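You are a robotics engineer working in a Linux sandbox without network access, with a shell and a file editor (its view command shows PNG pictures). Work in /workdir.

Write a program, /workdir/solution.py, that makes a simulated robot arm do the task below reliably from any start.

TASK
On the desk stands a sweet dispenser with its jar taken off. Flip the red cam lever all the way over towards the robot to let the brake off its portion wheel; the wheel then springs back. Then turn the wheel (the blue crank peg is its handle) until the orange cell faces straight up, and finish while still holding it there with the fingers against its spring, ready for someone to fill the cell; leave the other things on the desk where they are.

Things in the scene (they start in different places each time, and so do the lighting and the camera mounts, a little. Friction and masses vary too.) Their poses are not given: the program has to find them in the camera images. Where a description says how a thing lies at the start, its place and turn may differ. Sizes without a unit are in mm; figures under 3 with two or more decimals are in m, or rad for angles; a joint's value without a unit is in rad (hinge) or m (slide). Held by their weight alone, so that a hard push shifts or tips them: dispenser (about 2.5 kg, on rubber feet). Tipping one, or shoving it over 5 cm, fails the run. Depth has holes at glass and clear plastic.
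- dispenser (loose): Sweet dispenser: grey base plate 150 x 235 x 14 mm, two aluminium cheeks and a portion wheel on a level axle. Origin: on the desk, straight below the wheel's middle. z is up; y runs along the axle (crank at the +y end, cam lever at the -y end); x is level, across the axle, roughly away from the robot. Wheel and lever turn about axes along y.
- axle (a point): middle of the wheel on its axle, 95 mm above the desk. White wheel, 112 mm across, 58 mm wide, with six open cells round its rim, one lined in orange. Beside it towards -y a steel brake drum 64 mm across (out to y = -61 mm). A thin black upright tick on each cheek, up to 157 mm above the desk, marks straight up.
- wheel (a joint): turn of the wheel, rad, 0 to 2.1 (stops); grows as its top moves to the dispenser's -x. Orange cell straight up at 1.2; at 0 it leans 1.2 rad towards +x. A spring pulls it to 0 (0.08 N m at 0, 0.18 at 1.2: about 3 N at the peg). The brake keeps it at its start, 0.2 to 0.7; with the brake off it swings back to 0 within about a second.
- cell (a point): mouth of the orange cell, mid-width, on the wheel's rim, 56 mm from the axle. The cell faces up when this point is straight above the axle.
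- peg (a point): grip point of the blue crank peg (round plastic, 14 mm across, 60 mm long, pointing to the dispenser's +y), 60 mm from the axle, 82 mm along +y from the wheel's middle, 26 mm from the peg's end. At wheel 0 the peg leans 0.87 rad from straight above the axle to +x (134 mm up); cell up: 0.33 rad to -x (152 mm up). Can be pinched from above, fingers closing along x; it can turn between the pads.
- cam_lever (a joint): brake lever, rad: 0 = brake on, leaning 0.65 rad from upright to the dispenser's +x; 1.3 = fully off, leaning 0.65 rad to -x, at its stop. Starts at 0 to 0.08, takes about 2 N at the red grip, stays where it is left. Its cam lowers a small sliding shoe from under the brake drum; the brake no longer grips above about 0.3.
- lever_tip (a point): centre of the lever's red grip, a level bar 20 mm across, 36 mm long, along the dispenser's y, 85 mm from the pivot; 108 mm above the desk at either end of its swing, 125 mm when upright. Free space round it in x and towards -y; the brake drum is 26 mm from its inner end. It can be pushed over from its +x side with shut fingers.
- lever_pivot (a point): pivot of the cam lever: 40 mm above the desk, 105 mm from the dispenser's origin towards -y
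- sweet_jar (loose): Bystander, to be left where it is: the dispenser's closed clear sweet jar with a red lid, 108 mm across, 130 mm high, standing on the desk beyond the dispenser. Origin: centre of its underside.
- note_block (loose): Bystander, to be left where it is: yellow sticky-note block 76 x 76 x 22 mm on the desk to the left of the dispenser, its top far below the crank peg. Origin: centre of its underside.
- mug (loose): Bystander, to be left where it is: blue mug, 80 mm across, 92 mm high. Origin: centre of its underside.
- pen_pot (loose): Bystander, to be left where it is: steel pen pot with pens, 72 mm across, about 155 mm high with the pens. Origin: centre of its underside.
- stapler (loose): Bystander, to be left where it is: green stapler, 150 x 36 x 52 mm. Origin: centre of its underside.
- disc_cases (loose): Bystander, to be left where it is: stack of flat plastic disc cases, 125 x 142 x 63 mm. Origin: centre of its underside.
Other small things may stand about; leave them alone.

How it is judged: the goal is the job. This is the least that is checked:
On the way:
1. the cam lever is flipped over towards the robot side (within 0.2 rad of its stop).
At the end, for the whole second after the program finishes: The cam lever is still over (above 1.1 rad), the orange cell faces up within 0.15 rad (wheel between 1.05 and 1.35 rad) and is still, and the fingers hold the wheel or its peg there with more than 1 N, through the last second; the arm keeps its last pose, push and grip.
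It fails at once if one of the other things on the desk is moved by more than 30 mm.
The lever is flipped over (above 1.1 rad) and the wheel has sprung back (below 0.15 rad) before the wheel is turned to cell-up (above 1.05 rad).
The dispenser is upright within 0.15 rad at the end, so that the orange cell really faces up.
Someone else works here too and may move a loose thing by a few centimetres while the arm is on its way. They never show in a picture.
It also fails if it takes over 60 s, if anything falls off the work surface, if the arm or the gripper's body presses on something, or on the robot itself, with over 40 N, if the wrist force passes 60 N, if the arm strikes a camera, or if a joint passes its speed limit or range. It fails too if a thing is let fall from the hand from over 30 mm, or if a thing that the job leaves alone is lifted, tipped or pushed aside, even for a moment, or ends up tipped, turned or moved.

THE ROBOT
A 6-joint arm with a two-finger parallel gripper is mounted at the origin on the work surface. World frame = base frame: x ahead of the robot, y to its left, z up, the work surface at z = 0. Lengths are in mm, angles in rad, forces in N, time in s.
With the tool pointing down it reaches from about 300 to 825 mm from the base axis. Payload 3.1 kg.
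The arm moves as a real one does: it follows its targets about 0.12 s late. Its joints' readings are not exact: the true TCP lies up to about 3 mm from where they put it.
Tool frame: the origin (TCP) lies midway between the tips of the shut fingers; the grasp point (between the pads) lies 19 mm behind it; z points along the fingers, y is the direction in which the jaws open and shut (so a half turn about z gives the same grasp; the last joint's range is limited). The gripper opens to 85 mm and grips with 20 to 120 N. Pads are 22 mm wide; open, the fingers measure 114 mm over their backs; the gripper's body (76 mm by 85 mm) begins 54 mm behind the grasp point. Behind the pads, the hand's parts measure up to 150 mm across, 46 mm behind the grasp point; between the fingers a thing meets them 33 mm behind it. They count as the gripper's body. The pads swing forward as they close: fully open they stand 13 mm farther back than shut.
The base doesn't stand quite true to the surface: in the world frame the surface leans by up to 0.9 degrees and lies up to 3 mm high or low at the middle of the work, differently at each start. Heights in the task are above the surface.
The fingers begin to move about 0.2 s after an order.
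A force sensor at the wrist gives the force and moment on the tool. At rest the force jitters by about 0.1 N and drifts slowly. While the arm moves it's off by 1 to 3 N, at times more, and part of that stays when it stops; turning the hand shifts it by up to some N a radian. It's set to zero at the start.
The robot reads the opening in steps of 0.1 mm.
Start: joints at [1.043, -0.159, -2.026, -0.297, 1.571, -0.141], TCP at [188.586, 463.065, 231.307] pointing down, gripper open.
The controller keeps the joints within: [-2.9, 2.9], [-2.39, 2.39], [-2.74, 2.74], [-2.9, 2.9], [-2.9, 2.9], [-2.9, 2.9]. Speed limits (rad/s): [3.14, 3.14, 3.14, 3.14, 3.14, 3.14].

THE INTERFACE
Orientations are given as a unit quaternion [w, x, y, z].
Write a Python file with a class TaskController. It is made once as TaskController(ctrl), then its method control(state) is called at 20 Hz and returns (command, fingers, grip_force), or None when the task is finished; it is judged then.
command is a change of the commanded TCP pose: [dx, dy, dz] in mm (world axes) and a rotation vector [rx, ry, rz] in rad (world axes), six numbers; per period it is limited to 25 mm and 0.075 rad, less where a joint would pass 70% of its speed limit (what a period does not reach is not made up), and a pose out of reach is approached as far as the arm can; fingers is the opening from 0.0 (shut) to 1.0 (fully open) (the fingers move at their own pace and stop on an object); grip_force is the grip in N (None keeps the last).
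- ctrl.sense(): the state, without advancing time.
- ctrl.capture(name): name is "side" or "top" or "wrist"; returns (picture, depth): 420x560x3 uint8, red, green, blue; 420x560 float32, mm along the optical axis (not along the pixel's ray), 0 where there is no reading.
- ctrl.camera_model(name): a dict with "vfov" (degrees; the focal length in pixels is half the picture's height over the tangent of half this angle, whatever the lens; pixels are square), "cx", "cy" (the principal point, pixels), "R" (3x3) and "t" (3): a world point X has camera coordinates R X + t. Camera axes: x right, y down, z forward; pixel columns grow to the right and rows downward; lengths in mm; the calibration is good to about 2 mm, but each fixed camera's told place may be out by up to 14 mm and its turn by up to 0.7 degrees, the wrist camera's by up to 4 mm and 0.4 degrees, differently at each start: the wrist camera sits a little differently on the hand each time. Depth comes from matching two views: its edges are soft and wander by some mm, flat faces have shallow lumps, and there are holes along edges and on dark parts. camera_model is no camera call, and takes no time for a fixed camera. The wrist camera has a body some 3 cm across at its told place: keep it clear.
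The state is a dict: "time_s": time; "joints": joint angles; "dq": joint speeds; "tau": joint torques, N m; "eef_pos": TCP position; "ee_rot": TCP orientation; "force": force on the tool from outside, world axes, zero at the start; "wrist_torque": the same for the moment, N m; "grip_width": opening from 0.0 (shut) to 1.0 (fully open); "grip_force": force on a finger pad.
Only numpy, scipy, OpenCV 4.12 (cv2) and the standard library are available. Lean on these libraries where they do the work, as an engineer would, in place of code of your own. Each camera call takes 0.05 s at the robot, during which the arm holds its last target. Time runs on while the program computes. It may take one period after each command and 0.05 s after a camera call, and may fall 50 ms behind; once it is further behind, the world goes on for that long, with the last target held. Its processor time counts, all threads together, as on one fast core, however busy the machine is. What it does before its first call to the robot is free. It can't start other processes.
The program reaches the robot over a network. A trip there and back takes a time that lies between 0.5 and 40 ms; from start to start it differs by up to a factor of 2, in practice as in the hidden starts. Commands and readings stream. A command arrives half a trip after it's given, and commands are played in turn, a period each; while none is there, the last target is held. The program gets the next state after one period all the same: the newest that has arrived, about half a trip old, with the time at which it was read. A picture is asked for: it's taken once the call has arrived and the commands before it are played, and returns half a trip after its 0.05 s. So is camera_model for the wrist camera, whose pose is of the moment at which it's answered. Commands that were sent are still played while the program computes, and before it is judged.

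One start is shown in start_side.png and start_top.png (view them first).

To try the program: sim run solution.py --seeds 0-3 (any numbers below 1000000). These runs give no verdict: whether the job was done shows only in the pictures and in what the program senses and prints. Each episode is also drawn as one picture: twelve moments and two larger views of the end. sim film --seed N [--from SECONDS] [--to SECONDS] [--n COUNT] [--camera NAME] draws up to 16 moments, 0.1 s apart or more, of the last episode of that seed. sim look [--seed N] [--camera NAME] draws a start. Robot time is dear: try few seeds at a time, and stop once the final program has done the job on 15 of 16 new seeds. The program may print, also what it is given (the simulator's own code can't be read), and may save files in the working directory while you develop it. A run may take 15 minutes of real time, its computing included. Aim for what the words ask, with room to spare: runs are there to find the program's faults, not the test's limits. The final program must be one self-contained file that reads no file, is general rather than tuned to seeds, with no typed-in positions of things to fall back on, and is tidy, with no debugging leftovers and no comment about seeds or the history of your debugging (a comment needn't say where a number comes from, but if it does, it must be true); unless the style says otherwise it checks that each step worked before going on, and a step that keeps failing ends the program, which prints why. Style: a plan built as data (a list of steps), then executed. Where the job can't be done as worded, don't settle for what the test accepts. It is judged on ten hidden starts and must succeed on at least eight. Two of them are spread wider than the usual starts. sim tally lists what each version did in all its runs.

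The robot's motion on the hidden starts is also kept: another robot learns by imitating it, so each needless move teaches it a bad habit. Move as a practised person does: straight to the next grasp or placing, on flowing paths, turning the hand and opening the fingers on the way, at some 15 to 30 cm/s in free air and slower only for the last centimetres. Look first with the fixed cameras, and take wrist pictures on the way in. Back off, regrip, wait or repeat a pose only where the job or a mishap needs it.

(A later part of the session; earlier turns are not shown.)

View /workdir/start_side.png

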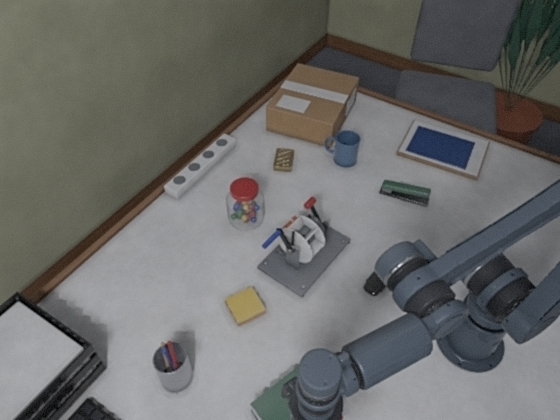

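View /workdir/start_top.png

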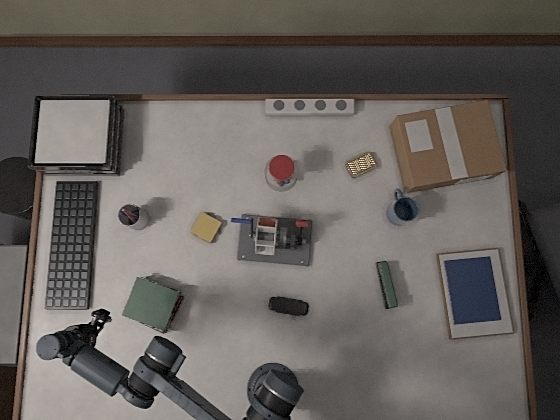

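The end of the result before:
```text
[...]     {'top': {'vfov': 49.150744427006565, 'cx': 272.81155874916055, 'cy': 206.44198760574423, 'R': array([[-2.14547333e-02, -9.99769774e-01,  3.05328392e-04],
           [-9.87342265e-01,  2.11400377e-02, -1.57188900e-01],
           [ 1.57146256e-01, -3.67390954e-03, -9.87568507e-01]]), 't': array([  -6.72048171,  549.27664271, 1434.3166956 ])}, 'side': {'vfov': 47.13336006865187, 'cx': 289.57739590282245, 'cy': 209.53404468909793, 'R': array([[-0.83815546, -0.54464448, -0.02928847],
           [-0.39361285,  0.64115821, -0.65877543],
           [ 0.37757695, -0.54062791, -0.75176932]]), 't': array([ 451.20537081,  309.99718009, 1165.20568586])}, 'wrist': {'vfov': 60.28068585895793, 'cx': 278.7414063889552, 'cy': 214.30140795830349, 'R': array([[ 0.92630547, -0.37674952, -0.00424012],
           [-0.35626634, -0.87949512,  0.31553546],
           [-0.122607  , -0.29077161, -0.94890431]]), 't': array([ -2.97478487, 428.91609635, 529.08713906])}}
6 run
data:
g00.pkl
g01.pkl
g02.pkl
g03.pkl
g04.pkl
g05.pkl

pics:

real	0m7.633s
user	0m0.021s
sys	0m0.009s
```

```bash
cd /workdir; cat > v.py <<'E'
import pickle,cv2,numpy as np
from scipy.spatial.transform import Rotation as Ro
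rows=[];full=[]
for k in range(6):
    d=pickle.load(open('data/g%02d.pkl'%k,'rb'))
    r=[]
    for n in('top','side'):
        (im,dp),m=d[n]
        X=m['R']@np.array([480,0,80])+m['t'];f=210/np.tan(np.radians(m['vfov']/2))
        u,v=int(f*X[0]/X[2]+m['cx']),int(f*X[1]/X[2]+m['cy'])
        vv,uu=np.mgrid[:420,:560]
        P=(np.stack([(uu-m['cx'])/f*dp,(vv-m['cy'])/f*dp,dp],-1)-m['t'])@m['R']
        h=cv2.applyColorMap(np.clip(P[...,2]*1.4+20,0,255).astype('u1'),cv2.COLORMAP_TURBO);h[dp==0]=0
        for a in (im[...,::-1],h): r.append(cv2.resize(a[v-65:v+65,u-80:u+80],None,fx=3,fy=3,interpolation=cv2.INTER_CUBIC))
    rows.append(np.hstack(r)); full.append(d['top'][0][0][...,::-1])
    R=Ro.from_quat(d['st']['ee_rot'],scalar_first=True).as_matrix(); m=d['wrist'][1]
    print(R.round(3)); print(R.T@(-m['R'].T@m['t']-d['st']['eef_pos']), (R.T@m['R'].T).round(3))
cv2.imwrite('a.png',np.vstack(rows[:3]));cv2.imwrite('b.png',np.vstack(rows[3:]))
cv2.imwrite('c.png',np.vstack([np.hstack(full[:3]),np.hstack(full[3:5]+[d['wrist'][0][0][...,::-1]])]))
E
python3 v.py
```

View /workdir/a.png

View /workdir/b.png

View /workdir/c.png

```text
[[ 0.381  0.924 -0.008]
 [ 0.924 -0.381 -0.012]
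 [-0.014 -0.003 -1.   ]]
[  75.90440081    5.33810969 -141.72193972] [[-0.    -0.953 -0.302]
 [ 1.    -0.    -0.   ]
 [-0.    -0.302  0.953]]
[[ 0.376  0.926 -0.009]
 [ 0.926 -0.377 -0.011]
 [-0.014 -0.004 -1.   ]]
[  75.90035894    5.33033514 -141.71326942] [[-0.    -0.953 -0.302]
 [ 1.    -0.    -0.   ]
 [-0.    -0.302  0.953]]
[[ 0.377  0.926 -0.009]
 [ 0.926 -0.377 -0.011]
 [-0.014 -0.004 -1.   ]]
[  75.90491827    5.34224416 -141.71305584] [[-0.    -0.953 -0.302]
 [ 1.    -0.    -0.   ]
 [-0.    -0.302  0.953]]
[[ 0.374  0.927 -0.009]
 [ 0.927 -0.374 -0.011]
 [-0.014 -0.004 -1.   ]]
[  75.89984133    5.32358066 -141.71562366] [[-0.    -0.953 -0.302]
 [ 1.    -0.    -0.   ]
 [-0.    -0.302  0.953]]
[[ 0.376  0.926 -0.009]
 [ 0.926 -0.376 -0.011]
 [-0.014 -0.004 -1.   ]]
[  75.90517833    5.33557366 -141.70985758] [[-0.    -0.953 -0.302]
 [ 1.    -0.    -0.   ]
 [-0.    -0.302  0.953]]
[[ 0.375  0.927 -0.009]
 [ 0.927 -0.375 -0.011]
 [-0.014 -0.004 -1.   ]]
[  75.89932683    5.33111679 -141.71770528] [[-0.    -0.953 -0.302]
 [ 1.    -0.    -0.   ]
 [-0.    -0.302  0.953]]
```

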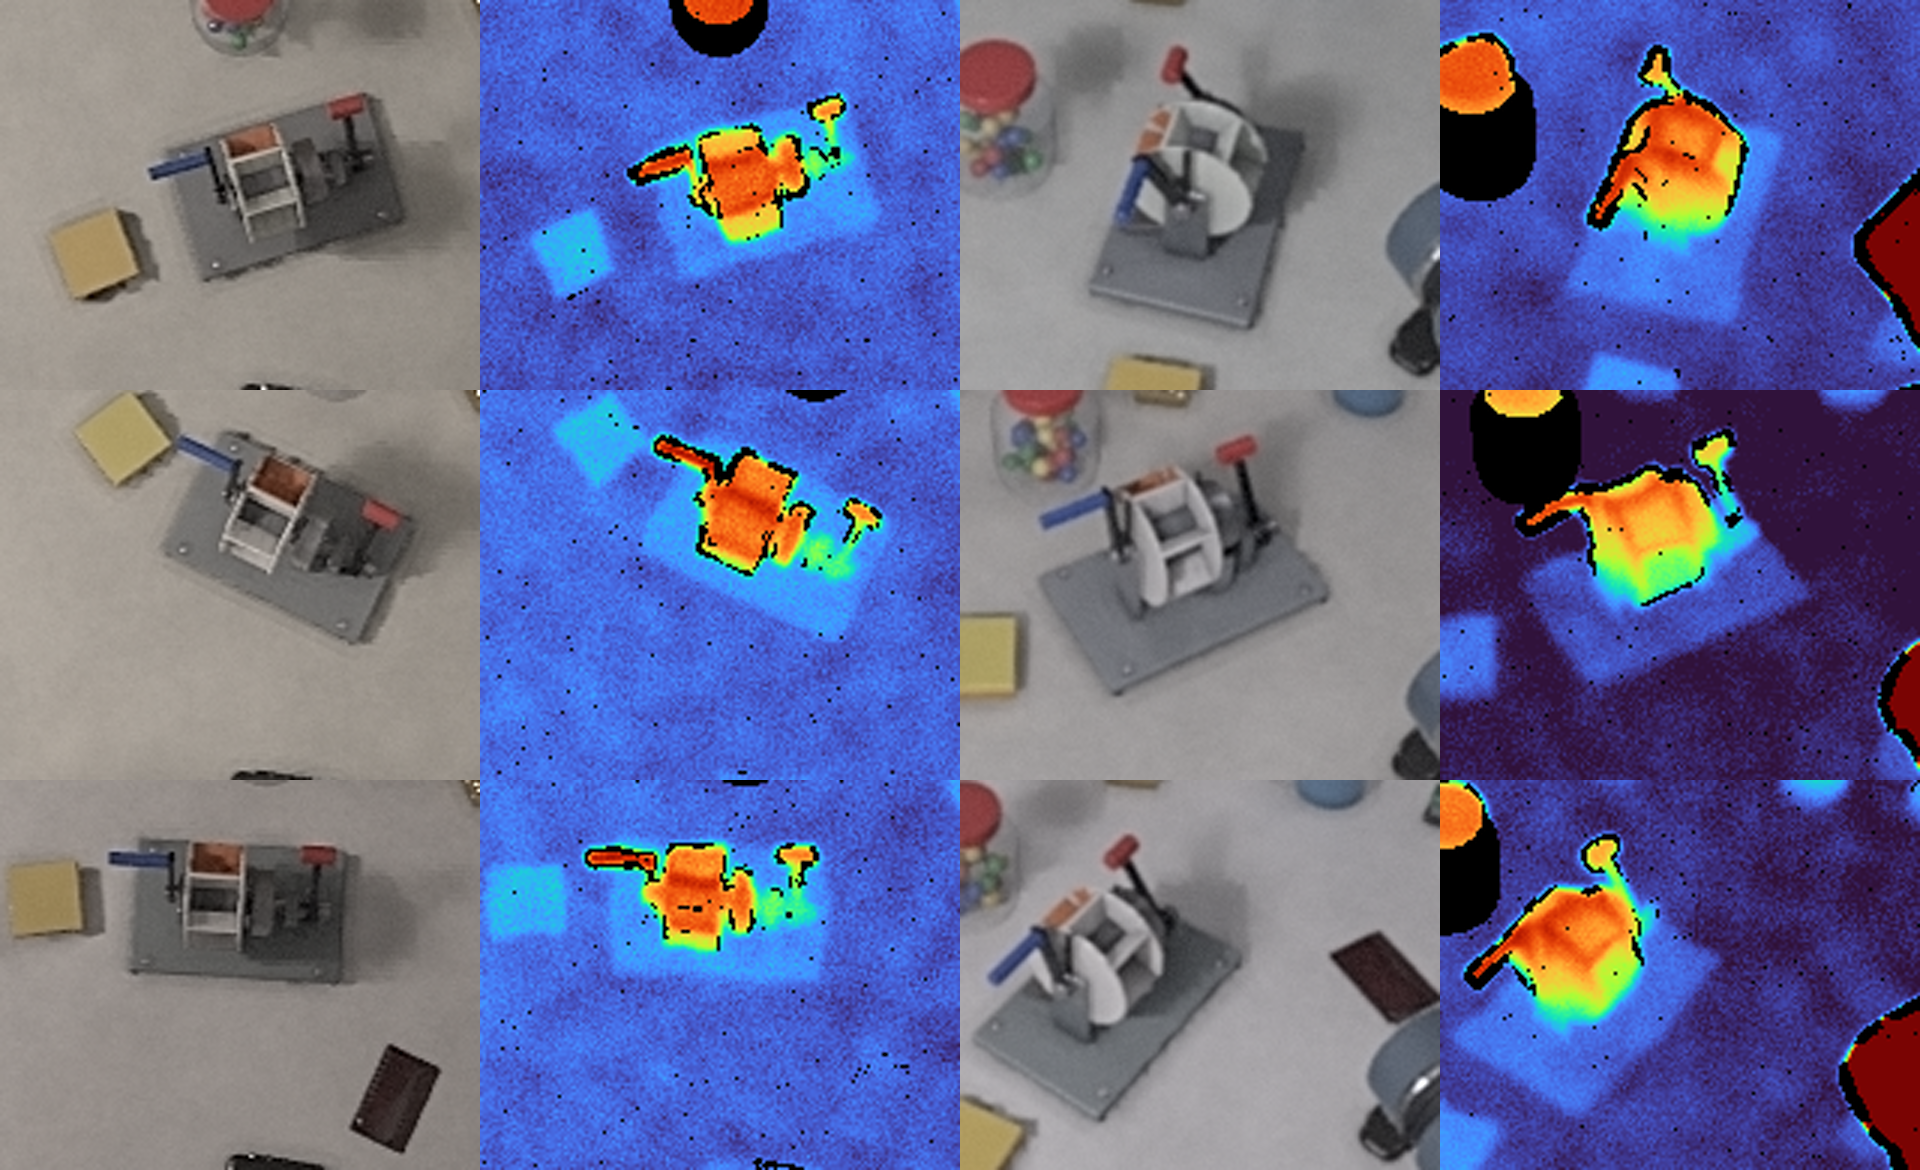

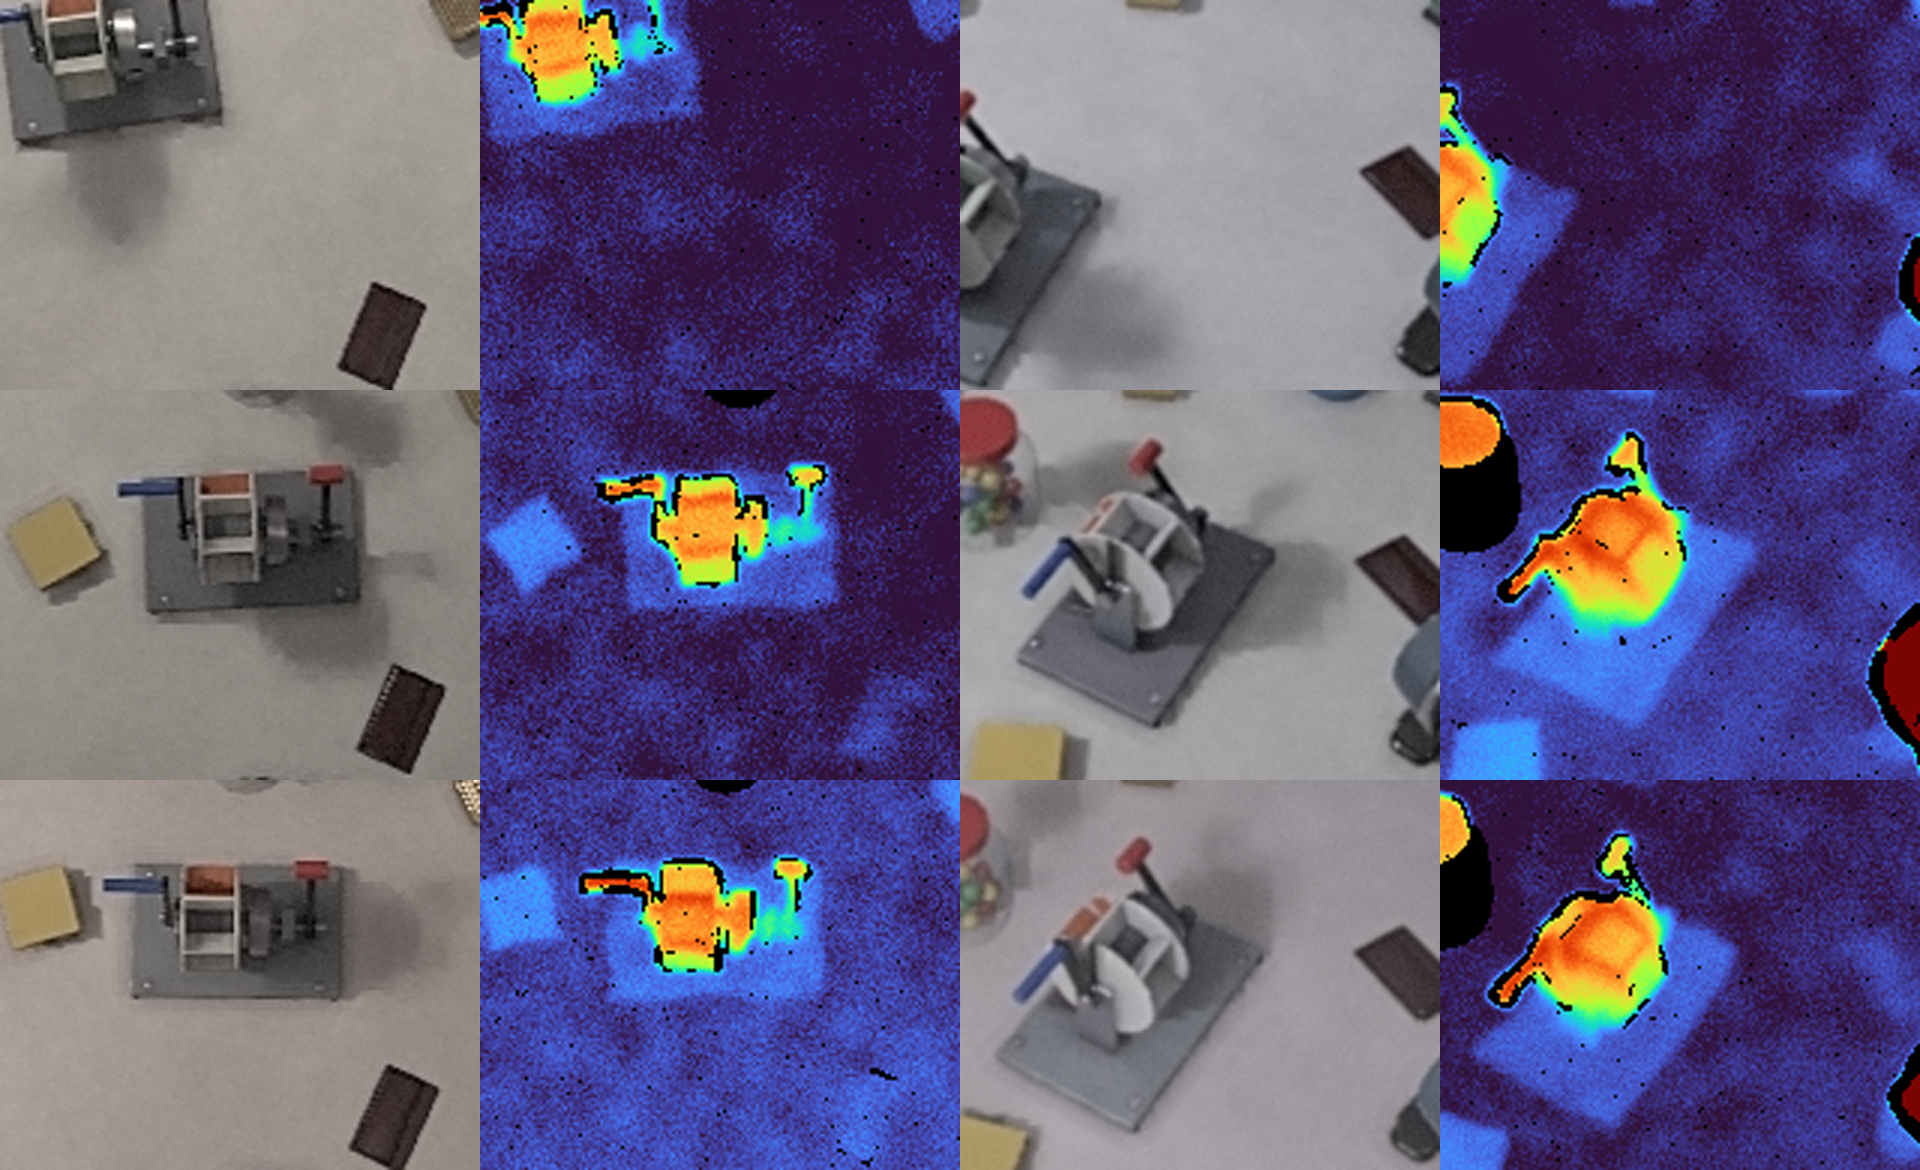

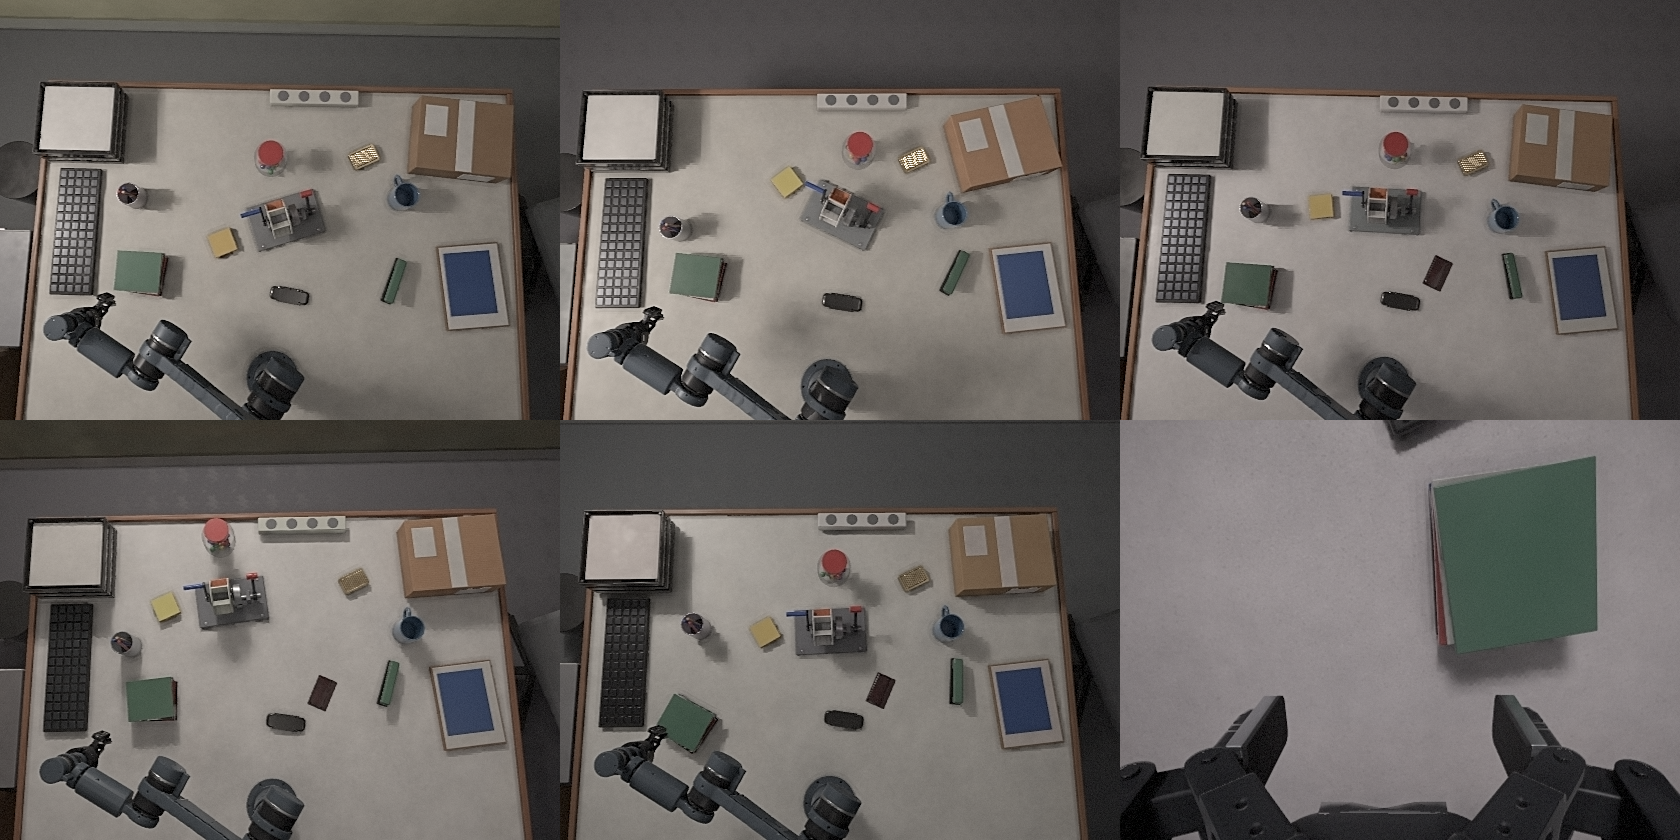

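```bash
cd /workdir; cat > c.py <<'E'
import pickle,cv2,numpy as np
for k in range(6):
    d=pickle.load(open('data/g%02d.pkl'%k,'rb'))
    for n in ('top',):
        (im,dp),m=d[n];f=210/np.tan(np.radians(m['vfov']/2))
        vv,uu=np.mgrid[:420,:560]
        P=(np.stack([(uu-m['cx'])/f*dp,(vv-m['cy'])/f*dp,dp],-1)-m['t'])@m['R']
        hsv=cv2.cvtColor(im,cv2.COLOR_RGB2HSV);H,S,V=[hsv[...,i].astype(int) for i in range(3)]
        for nm,mk in (('red',((H<6)|(H>170))&(S>110)&(V>40)),('blue',(H>100)&(H<125)&(S>100)&(V>35)),('or',(H>=6)&(H<18)&(S>110))):
            N,L,st,c=cv2.connectedComponentsWithStats(mk.astype('u1'))
            for i in range(1,N):
                q=(L==i)&(dp>0)
                if q.sum()>5:
                    p=np.median(P[q],0)
                    if p[2]>70 and p[0]>250 and abs(p[1])<450: print(k,nm,st[i,4],q.sum(),p.round(),np.median(hsv[L==i],0))
E
python3 c.py
cat > fly.py <<'E'
import numpy as np, pickle, os, cv2
from scipy.spatial.transform import Rotation as Ro
from scipy.interpolate import CubicSpline
class TaskController:
    def __init__(s, ctrl):
        s.c=ctrl; s.k=0; s.log=[]; s.pics=[]
    def pic(s):
        a=s.c.sense(); m0=s.c.camera_model('wrist'); b=s.c.sense(); p=s.c.capture('wrist'); c=s.c.sense(); m1=s.c.camera_model('wrist'); d=s.c.sense()
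        s.pics.append((s.k,p,m0,m1,[a,b,c,d])); print(s.k,[round(x['time_s'],3) for x in (a,b,c,d)],[(-m['R'].T@m['t']).round(1) for m in (m0,m1)])
    def control(s, st):
        if s.k==0:
            s.p=st['eef_pos'].copy(); s.R=Ro.from_quat(st['ee_rot'],scalar_first=True)
            s.w=(Ro.from_matrix([[0,1,0],[1,0,0],[0,0,-1]])*s.R.inv()).as_rotvec()
            s.sp=CubicSpline([0,40,60,75],[s.p,[520,30,260],[570,-115,230],[580,-125,175]],bc_type='clamped')
        s.log.append((st,s.p.copy()))
        if s.k in (30,38,46,54,62,70,90): s.pic()
        s.k+=1
        if s.k>92:
            pickle.dump((s.log,s.pics),open('data/fly.pkl','wb')); return None
        n=s.sp(min(s.k,75)); d=n-s.p; s.p=n
        return np.r_[d,s.w/25*(s.k<=25)],0.0,20
E
sim run fly.py --seeds 5
cat > v.py <<'E'
import pickle,cv2,numpy as np
log,pics=pickle.load(open('data/fly.pkl','rb'))
o=[]
for k,(im,dp),m0,m,_ in pics:
    f=210/np.tan(np.radians(m['vfov']/2));vv,uu=np.mgrid[:420,:560]
    P=(np.stack([(uu-m['cx'])/f*dp,(vv-m['cy'])/f*dp,dp],-1)-m['t'])@m['R']
    h=cv2.applyColorMap(np.clip(P[...,2]*1.4+20,0,255).astype('u1'),cv2.COLORMAP_TURBO);h[dp==0]=0
    o.append(np.hstack([im[...,::-1],h])); print(dp[dp>0].min())
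o.append(o[0]*0)
cv2.imwrite('a.png',np.vstack([np.hstack(o[i:i+2]) for i in range(0,8,2)]))
for st,p in log[::2]: print(round(st['time_s'],3),p.round(1),(st['eef_pos']-p).round(1),st['force'].round(1),round(st['grip_width'],3))
E
python3 v.py
```

View /workdir/a.png

```text
0 red 456 451 [694.   9. 138.] [  1. 139. 136.]
0 red 49 38 [ 570. -105.  109.] [  1. 125. 111.]
0 blue 10 10 [503.  56. 133.] [114. 109.  60.]
0 or 75 75 [533.  -6. 108.] [  9. 127. 118.]
1 red 472 466 [ 744. -107.  134.] [  1. 142. 139.]
1 red 50 41 [ 550. -143.  112.] [  1. 123. 133.]
1 or 155 154 [583. -40. 125.] [  9. 150.  87.]
2 red 450 415 [754. -21. 138.] [  1. 143. 108.]
2 red 49 41 [607. -75. 113.] [  1. 126.  92.]
2 or 127 124 [600.  30. 121.] [  9. 145.  77.]
3 red 290 289 [857. 183. 113.] [  1. 117. 167.]
3 red 21 18 [822. 170. 106.] [  2. 130.  94.]
3 red 33 28 [705.  70.  96.] [  1. 124.  84.]
3 blue 19 12 [668. 259. 120.] [115. 121.  50.]
3 or 72 70 [689. 178.  94.] [  9.  122.5 136. ]
4 red 456 431 [741. -26. 119.] [  1. 139. 122.]
4 red 48 44 [593. -89.  96.] [  1.  125.  105.5]
4 blue 19 7 [575. 108. 122.] [114. 125.  50.]
4 or 72 66 [587.  16.  90.] [  8. 124. 114.]
5 red 445 437 [749.  -4. 122.] [  1. 144. 130.]
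5 red 58 56 [591. -73.  96.] [  1.  130.  107.5]
5 or 129 128 [577.  35. 110.] [  8. 141.  96.]
seed 5: ran (6.3 s)
  peaks (forces smoothed over 0.04 s; joint_speed as a share of its limit): {'wrist_N': 5.38, 'joint_speed': 0.34}
  printed:
    30 [1.5, 1.5, 1.558, 1.558] [array([411.8, 273.9, 396.5]), array([424.4, 257.4, 397.8])]
    38 [1.958, 1.958, 2.008, 2.017] [array([492.6, 159.9, 402.4]), array([502.2, 144.7, 403.2])]
    46 [2.417, 2.417, 2.467, 2.475] [array([544.7,  67. , 405.4]), array([548.8,  57.2, 405.1])]
    54 [2.875, 2.875, 2.925, 2.925] [array([569.4,  -0.9, 401. ]), array([570.9,  -7.8, 399.1])]
    62 [3.325, 3.333, 3.383, 3.383] [array([579.2, -37. , 381.8]), array([579.8, -39.9, 376.7])]
    70 [3.783, 3.792, 3.842, 3.842] [array([584.6, -48.3, 341.3]), array([585.4, -48.5, 336.4])]
    90 [4.842, 4.842, 4.9, 4.9] [array([587.7, -47.8, 323.1]), array([587.7, -47.8, 323.1])]
seed 5 drawn, picture: /workdir/pics/film_7_5.png
1 run
64.821526
64.722
64.933815
64.56908
64.37234
64.929726
64.61165
0.0 [185.6 460.1 226.1] [0. 0. 0.] [0. 0. 0.] 1.0
0.1 [187.5 458.1 226.3] [-1.8  2.  -0. ] [ 0.4 -0.1 -0.3] 1.0
0.2 [192.7 452.2 226.9] [-6.2  7.5  1.5] [ 0.3 -0.2  0.2] 1.0
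0.3 [201.  442.9 227.9] [-9.7 12.8  3.1] [0.1 0.2 0.1] 0.857
0.4 [212.2 430.3 229.2] [-12.3  17.4   3.6] [-0.6  0.2  0.5] 0.691
0.5 [225.9 414.8 230.8] [-14.8  21.    3.7] [-0.9  0.7 -0.7] 0.515
0.6 [241.7 396.7 232.6] [-17.   24.    3.5] [-0.5  0.4 -0.1] 0.33
0.7 [259.4 376.2 234.6] [-18.8  26.8   3.4] [ 0.3 -0.2  0.2] 0.143
0.8 [278.7 353.7 236.8] [-20.2  29.1   3.3] [ 0.2  1.5 -0.6] 0.002
0.9 [299.3 329.4 239.1] [-21.4  31.3   3.3] [ 0.2  0.6 -0.4] 0.0
1.0 [320.8 303.6 241.5] [-22.4  33.2   3.3] [-1.7  1.3  1.3] 0.0
1.1 [342.9 276.7 243.9] [-22.9  34.7   3.3] [-1.4  0.1  1.7] 0.0
1.2 [365.4 248.9 246.2] [-23.7  35.6   2.2] [-1.2  1.5  1.1] 0.0
1.3 [387.9 220.5 248.6] [-25.8  35.5  -1.1] [-0.7  1.4 -0.8] 0.0
1.4 [410.1 191.8 250.8] [-25.3  36.4   0.7] [ 0.7 -1.3  0.1] 0.0
1.5 [431.7 163.1 252.9] [-24.8  36.8   0.9] [-0.6 -0.6  0.2] 0.0
1.658 [452.4 134.7 254.9] [-19.4  28.9   1.2] [-0.6  0.7 -0.4] 0.0
1.758 [471.9 106.9 256.6] [-22.   34.4   1.1] [-0.8 -1.4  1.2] 0.0
1.858 [489.9  80.  258. ] [-21.   32.5   0.8] [ 0.3 -0.2  0. ] 0.0
1.958 [506.   54.3 259.2] [-19.8  31.5   0.7] [-0.6 -0.4  0.7] 0.0
2.117 [520.  30. 260.] [-14.6  25.9   1.5] [-0.   0.2  0.2] 0.0
2.217 [531.6   7.4 260.4] [-14.2  31.    2.2] [ 0.6 -0.1  0. ] 0.0
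2.317 [541.1 -13.3 260.4] [-12.1  27.3   2.5] [-0.6 -1.  -0.3] 0.0
2.417 [548.6 -32.3 259.7] [-10.   25.1   3.1] [-0.7 -1.8 -0.1] 0.0
2.575 [554.5 -49.6 258.4] [-5.8 18.3  4.6] [ 0.3 -0.3  0.4] 0.0
2.675 [559.  -65.  256.2] [-3.2 26.4  6.8] [0.8 0.6 1.3] 0.0
2.775 [562.4 -78.6 253.2] [-1.7 20.5  7.7] [ 1.1 -0.7  0.2] 0.0
2.875 [564.9 -90.4 249.2] [-0.6 16.   8.9] [-0.1 -0.4  0.2] 0.0
3.025 [ 566.8 -100.5  244. ] [0.1 8.9 9.4] [ 0.2 -0.6  0.2] 0.0
3.125 [ 568.5 -108.6  237.7] [ 1.3 13.1 11.9] [-0.  -0.8  0.3] 0.0
3.225 [ 570. -115.  230.] [ 3.  13.4 15.1] [ 0.2 -0.7  1.2] 0.0
3.325 [ 571.7 -119.6  221.1] [ 3.8  8.7 18.9] [-0.5 -0.6  2. ] 0.0
3.483 [ 573.5 -122.6  211.4] [ 2.4  4.6 15.9] [-1.1 -0.5  0.7] 0.0
3.583 [ 575.3 -124.4  201.6] [ 1.9  4.4 17. ] [-0.  -0.3 -0.2] 0.0
3.683 [ 576.9 -125.2  192.5] [ 1.5  3.7 15.6] [ 0.3  0.4 -0.2] 0.0
3.783 [ 578.3 -125.4  184.6] [ 1.5  3.1 14.1] [ 0.5 -0.4 -0.3] 0.0
3.942 [ 579.3 -125.3  178.7] [ 2.1  2.7 10.7] [-0.2 -0.2  0.6] 0.0
4.042 [ 579.9 -125.   175.4] [2.4 2.7 9.3] [ 0.7 -0.7  0.5] 0.0
4.142 [ 580. -125.  175.] [2.7 3.1 6.1] [-0.3 -0.2 -0.5] 0.0
4.242 [ 580. -125.  175.] [3.  3.3 5.5] [ 0.3 -0.1 -0. ] 0.0
4.342 [ 580. -125.  175.] [3.1 3.3 5.5] [0.1 0.1 0.2] 0.0
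4.442 [ 580. -125.  175.] [3.1 3.3 5.4] [0.1 0.1 0.1] 0.0
4.542 [ 580. -125.  175.] [3.1 3.2 5.4] [ 0. -0. -0.] 0.0
4.642 [ 580. -125.  175.] [3.  3.2 5.4] [ 0.1 -0.1 -0.1] 0.0
4.742 [ 580. -125.  175.] [3.  3.2 5.4] [ 0.1 -0.1  0.1] 0.0
4.842 [ 580. -125.  175.] [3.  3.2 5.4] [-0.  -0.2  0.1] 0.0
5.0 [ 580. -125.  175.] [3.  3.2 5.4] [-0.  -0.1 -0. ] 0.0
```

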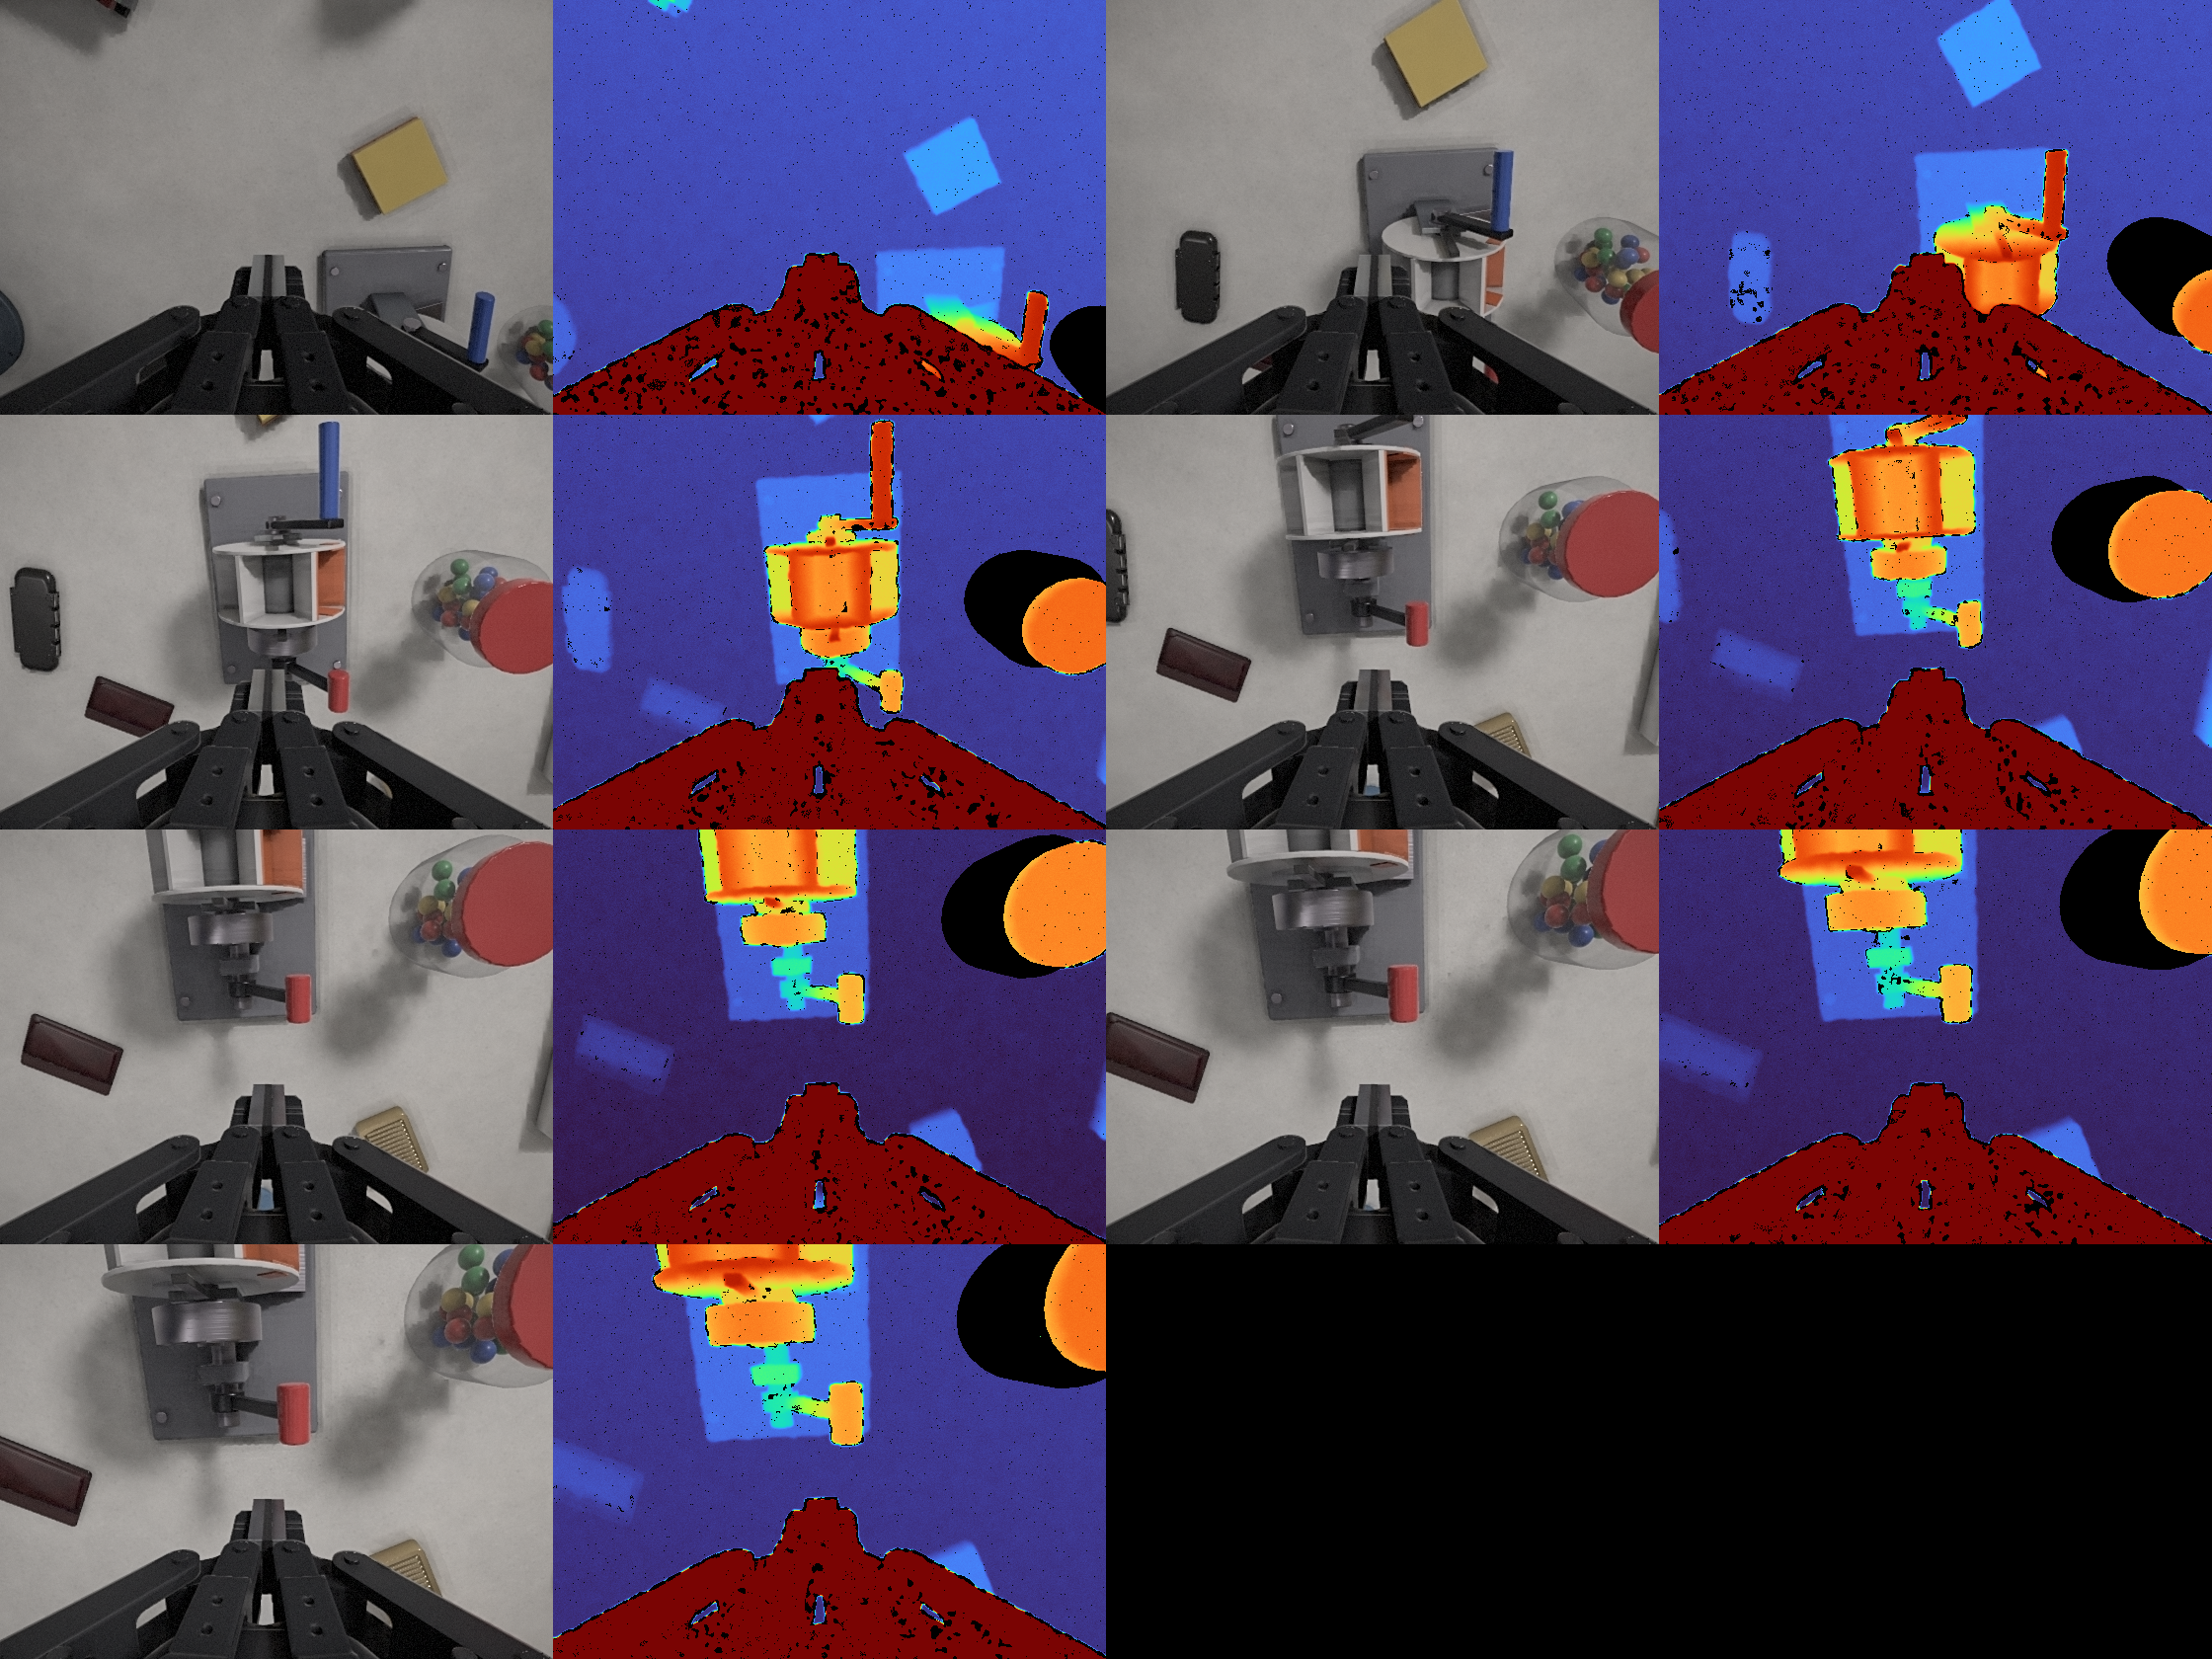

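```bash
cd /workdir; cat > t.py <<'E'
import pickle,cv2,numpy as np
from scipy.spatial.transform import Rotation as Ro
log,pics=pickle.load(open('data/fly.pkl','rb'))
def cloud(dp,m):
    f=210/np.tan(np.radians(m['vfov']/2));vv,uu=np.mgrid[:420,:560]
    return (np.stack([(uu-m['cx'])/f*dp,(vv-m['cy'])/f*dp,dp],-1)-m['t'])@m['R']
o=[]
for k,(im,dp),m0,m1,ss in pics:
    hsv=cv2.cvtColor(im,cv2.COLOR_RGB2HSV);H,S,V=[hsv[...,i].astype(int) for i in range(3)]
    for m,st in((m0,ss[1]),(m1,ss[3])):
        P=cloud(dp,m)
        R=Ro.from_quat(st['ee_rot'],scalar_first=True).as_matrix()
        out=[k,(R.T@(-m['R'].T@m['t']-st['eef_pos'])).round(1)]
        for nm,mk in (('red',((H<5)|(H>170))&(S>100)&(V>40)),('blue',(H>100)&(H<125)&(S>90)&(V>25))):
            N,L,s,c=cv2.connectedComponentsWithStats((mk&(dp>0)&(P[...,2]>80)&(P[...,0]<660)).astype('u1'))
            for i in range(1,N):
                if s[i,4]>200: out+=[nm,P[L==i].mean(0).round(1),np.median(hsv[L==i],0)]
        q=P[(dp>0)&(abs(P[...,2])<12)];A=np.c_[q[:,:2]-[550,0],np.ones(len(q))];c=np.linalg.lstsq(A,q[:,2])[0]
        print(*out,c.round(3))
    if k in(38,46,54,90):
        g=np.zeros((400,300,3),'u1');q=P[dp>0];col=im[dp>0];i=np.argsort(q[:,2]);q=q[i];col=col[i]
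        u=(q[:,0]-400).astype(int);v=(200-q[:,1]).astype(int);ok=(u>=0)&(u<300)&(v>=0)&(v<400)&(q[:,2]<170)
        g[v[ok],u[ok]]=col[ok][:,::-1]; o.append(cv2.resize(g,None,fx=1.6,fy=1.6))
        print(np.histogram(q[ok,2],np.arange(-10,30,2))[0])
cv2.imwrite('a.png',np.hstack(o))
for st,p in log[:12]: print(st['time_s'],st['eef_pos'].round(1),p.round(1))
print(st['ee_rot'],log[-1][0]['ee_rot'])
for k in range(6):
    d=pickle.load(open('data/g%02d.pkl'%k,'rb'))
    (im,dp),m=d['top'];P=cloud(dp,m);hsv=cv2.cvtColor(im,cv2.COLOR_RGB2HSV);H,S,V=[hsv[...,i].astype(int) for i in range(3)]
    mk=(H>100)&(H<128)&(S>60)&(V>25)
    N,L,st,c=cv2.connectedComponentsWithStats(mk.astype('u1'))
    for i in range(1,N):
        q=(L==i)&(dp>0)
        if q.sum()>3:
            p=np.median(P[q],0)
            if p[2]>70 and p[0]>300 and abs(p[1])<450: print(k,st[i,4],q.sum(),p.round(),np.median(hsv[L==i],0))
E
python3 t.py
```

View /workdir/a.png

```text
30 [  75.9    5.3 -141.7] blue [579.   99.8 146.6] [113. 142.  89.] [ 0.005  0.008 -0.801]
30 [  75.9    5.3 -141.7] blue [591.4  83.  147.8] [113. 142.  89.] [0.005 0.008 0.394]
38 [  75.9    5.3 -141.7] blue [579.6  97.  146. ] [113. 139. 112.] [ 0.004  0.006 -1.621]
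38 [  75.9    5.3 -141.7] blue [589.2  81.8 146.8] [113. 139. 112.] [ 0.004  0.007 -0.997]
[    0     0   159  6311 23323 11927   659   219   222   222   803  5464
  1904   214   197  1781  2157   105    53]
46 [  75.9    5.3 -141.7] red [600.3 -83.2 112.1] [  0. 144. 140.] blue [579.4  96.7 145.9] [113. 131. 132.] [ 1.000e-03  7.000e-03 -2.011e+00]
46 [  77.5    4.7 -141.7] red [604.4 -93.  111.8] [  0. 144. 140.] blue [583.6  87.  145.7] [113. 131. 132.] [ 1.000e-03  7.000e-03 -2.108e+00]
[    1   476 11171 26336  9995   600   293   257   298  1624  5784  2386
   282   128   125   119    91    71    79]
54 [  75.9    5.3 -141.7] red [600.  -84.9 112.4] [  0. 145. 142.] [ 2.000e-03  1.100e-02 -2.004e+00]
54 [  75.9    5.3 -141.7] red [601.4 -92.  110.6] [  0. 145. 142.] [ 2.000e-03  1.100e-02 -3.549e+00]
[  949 16607 20162  2767   331   212   235   293  2617  6226  1319   320
   184   132   104    84    84    57    65]
62 [  75.9    5.3 -141.7] red [599.8 -86.  112.4] [  0. 146. 147.] [ 0.002  0.012 -1.949]
62 [  75.9    5.3 -141.7] red [599.7 -88.8 107.3] [  0. 146. 147.] [ 1.00e-03  1.00e-02 -6.96e+00]
70 [  76.     5.2 -142.4] red [599.4 -85.5 113.7] [  0. 147. 151.] [ 0.001  0.015 -0.646]
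70 [  75.9    5.3 -141.7] red [600.  -85.6 108.7] [  0. 147. 151.] [ 1.000e-03  1.400e-02 -5.343e+00]
90 [  75.9    5.3 -141.7] red [599.5 -85.5 112.7] [  0. 147. 151.] [ 0.001  0.018 -0.933]
90 [  75.9    5.3 -141.7] red [599.5 -85.5 112.7] [  0. 147. 151.] [ 0.001  0.018 -0.935]
[    5  4496 34898 12802   604   239   228   257   529  7571  5640   428
   290   241   135   119   105    94    57]
0.0 [185.6 460.1 226.1] [185.6 460.1 226.1]
0.05 [185.7 460.1 226.1] [186.1 459.6 226.1]
0.1 [185.6 460.  226.2] [187.5 458.1 226.3]
0.15 [185.8 460.  226.9] [189.7 455.6 226.5]
0.2 [186.5 459.7 228.5] [192.7 452.2 226.9]
0.25 [188.  458.6 230.2] [196.5 448.  227.4]
0.3 [191.4 455.7 231. ] [201.  442.9 227.9]
0.35 [195.1 452.1 231.7] [206.3 437.  228.5]
0.4 [199.9 447.7 232.8] [212.2 430.3 229.2]
0.45 [205.2 442.3 233.8] [218.7 422.9 230. ]
0.5 [211.1 435.9 234.5] [225.9 414.8 230.8]
0.55 [217.6 428.6 235.2] [233.5 406.1 231.7]
[-0.00240993  0.78822765  0.61537641  0.0018011 ] [-0.00319344  0.7072385   0.70693848  0.0064405 ]
0 73 63 [505.  61. 138.] [114.  87.  86.]
1 77 57 [606.  31. 150.] [114.  85. 107.]
2 76 59 [594. 111. 146.] [115.5  93.   75.5]
3 49 34 [669. 251. 122.] [115.  86.  59.]
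4 79 55 [580.  93. 122.] [114.  92.  84.]
5 75 52 [570. 118. 136.] [114.  86.  85.]
```

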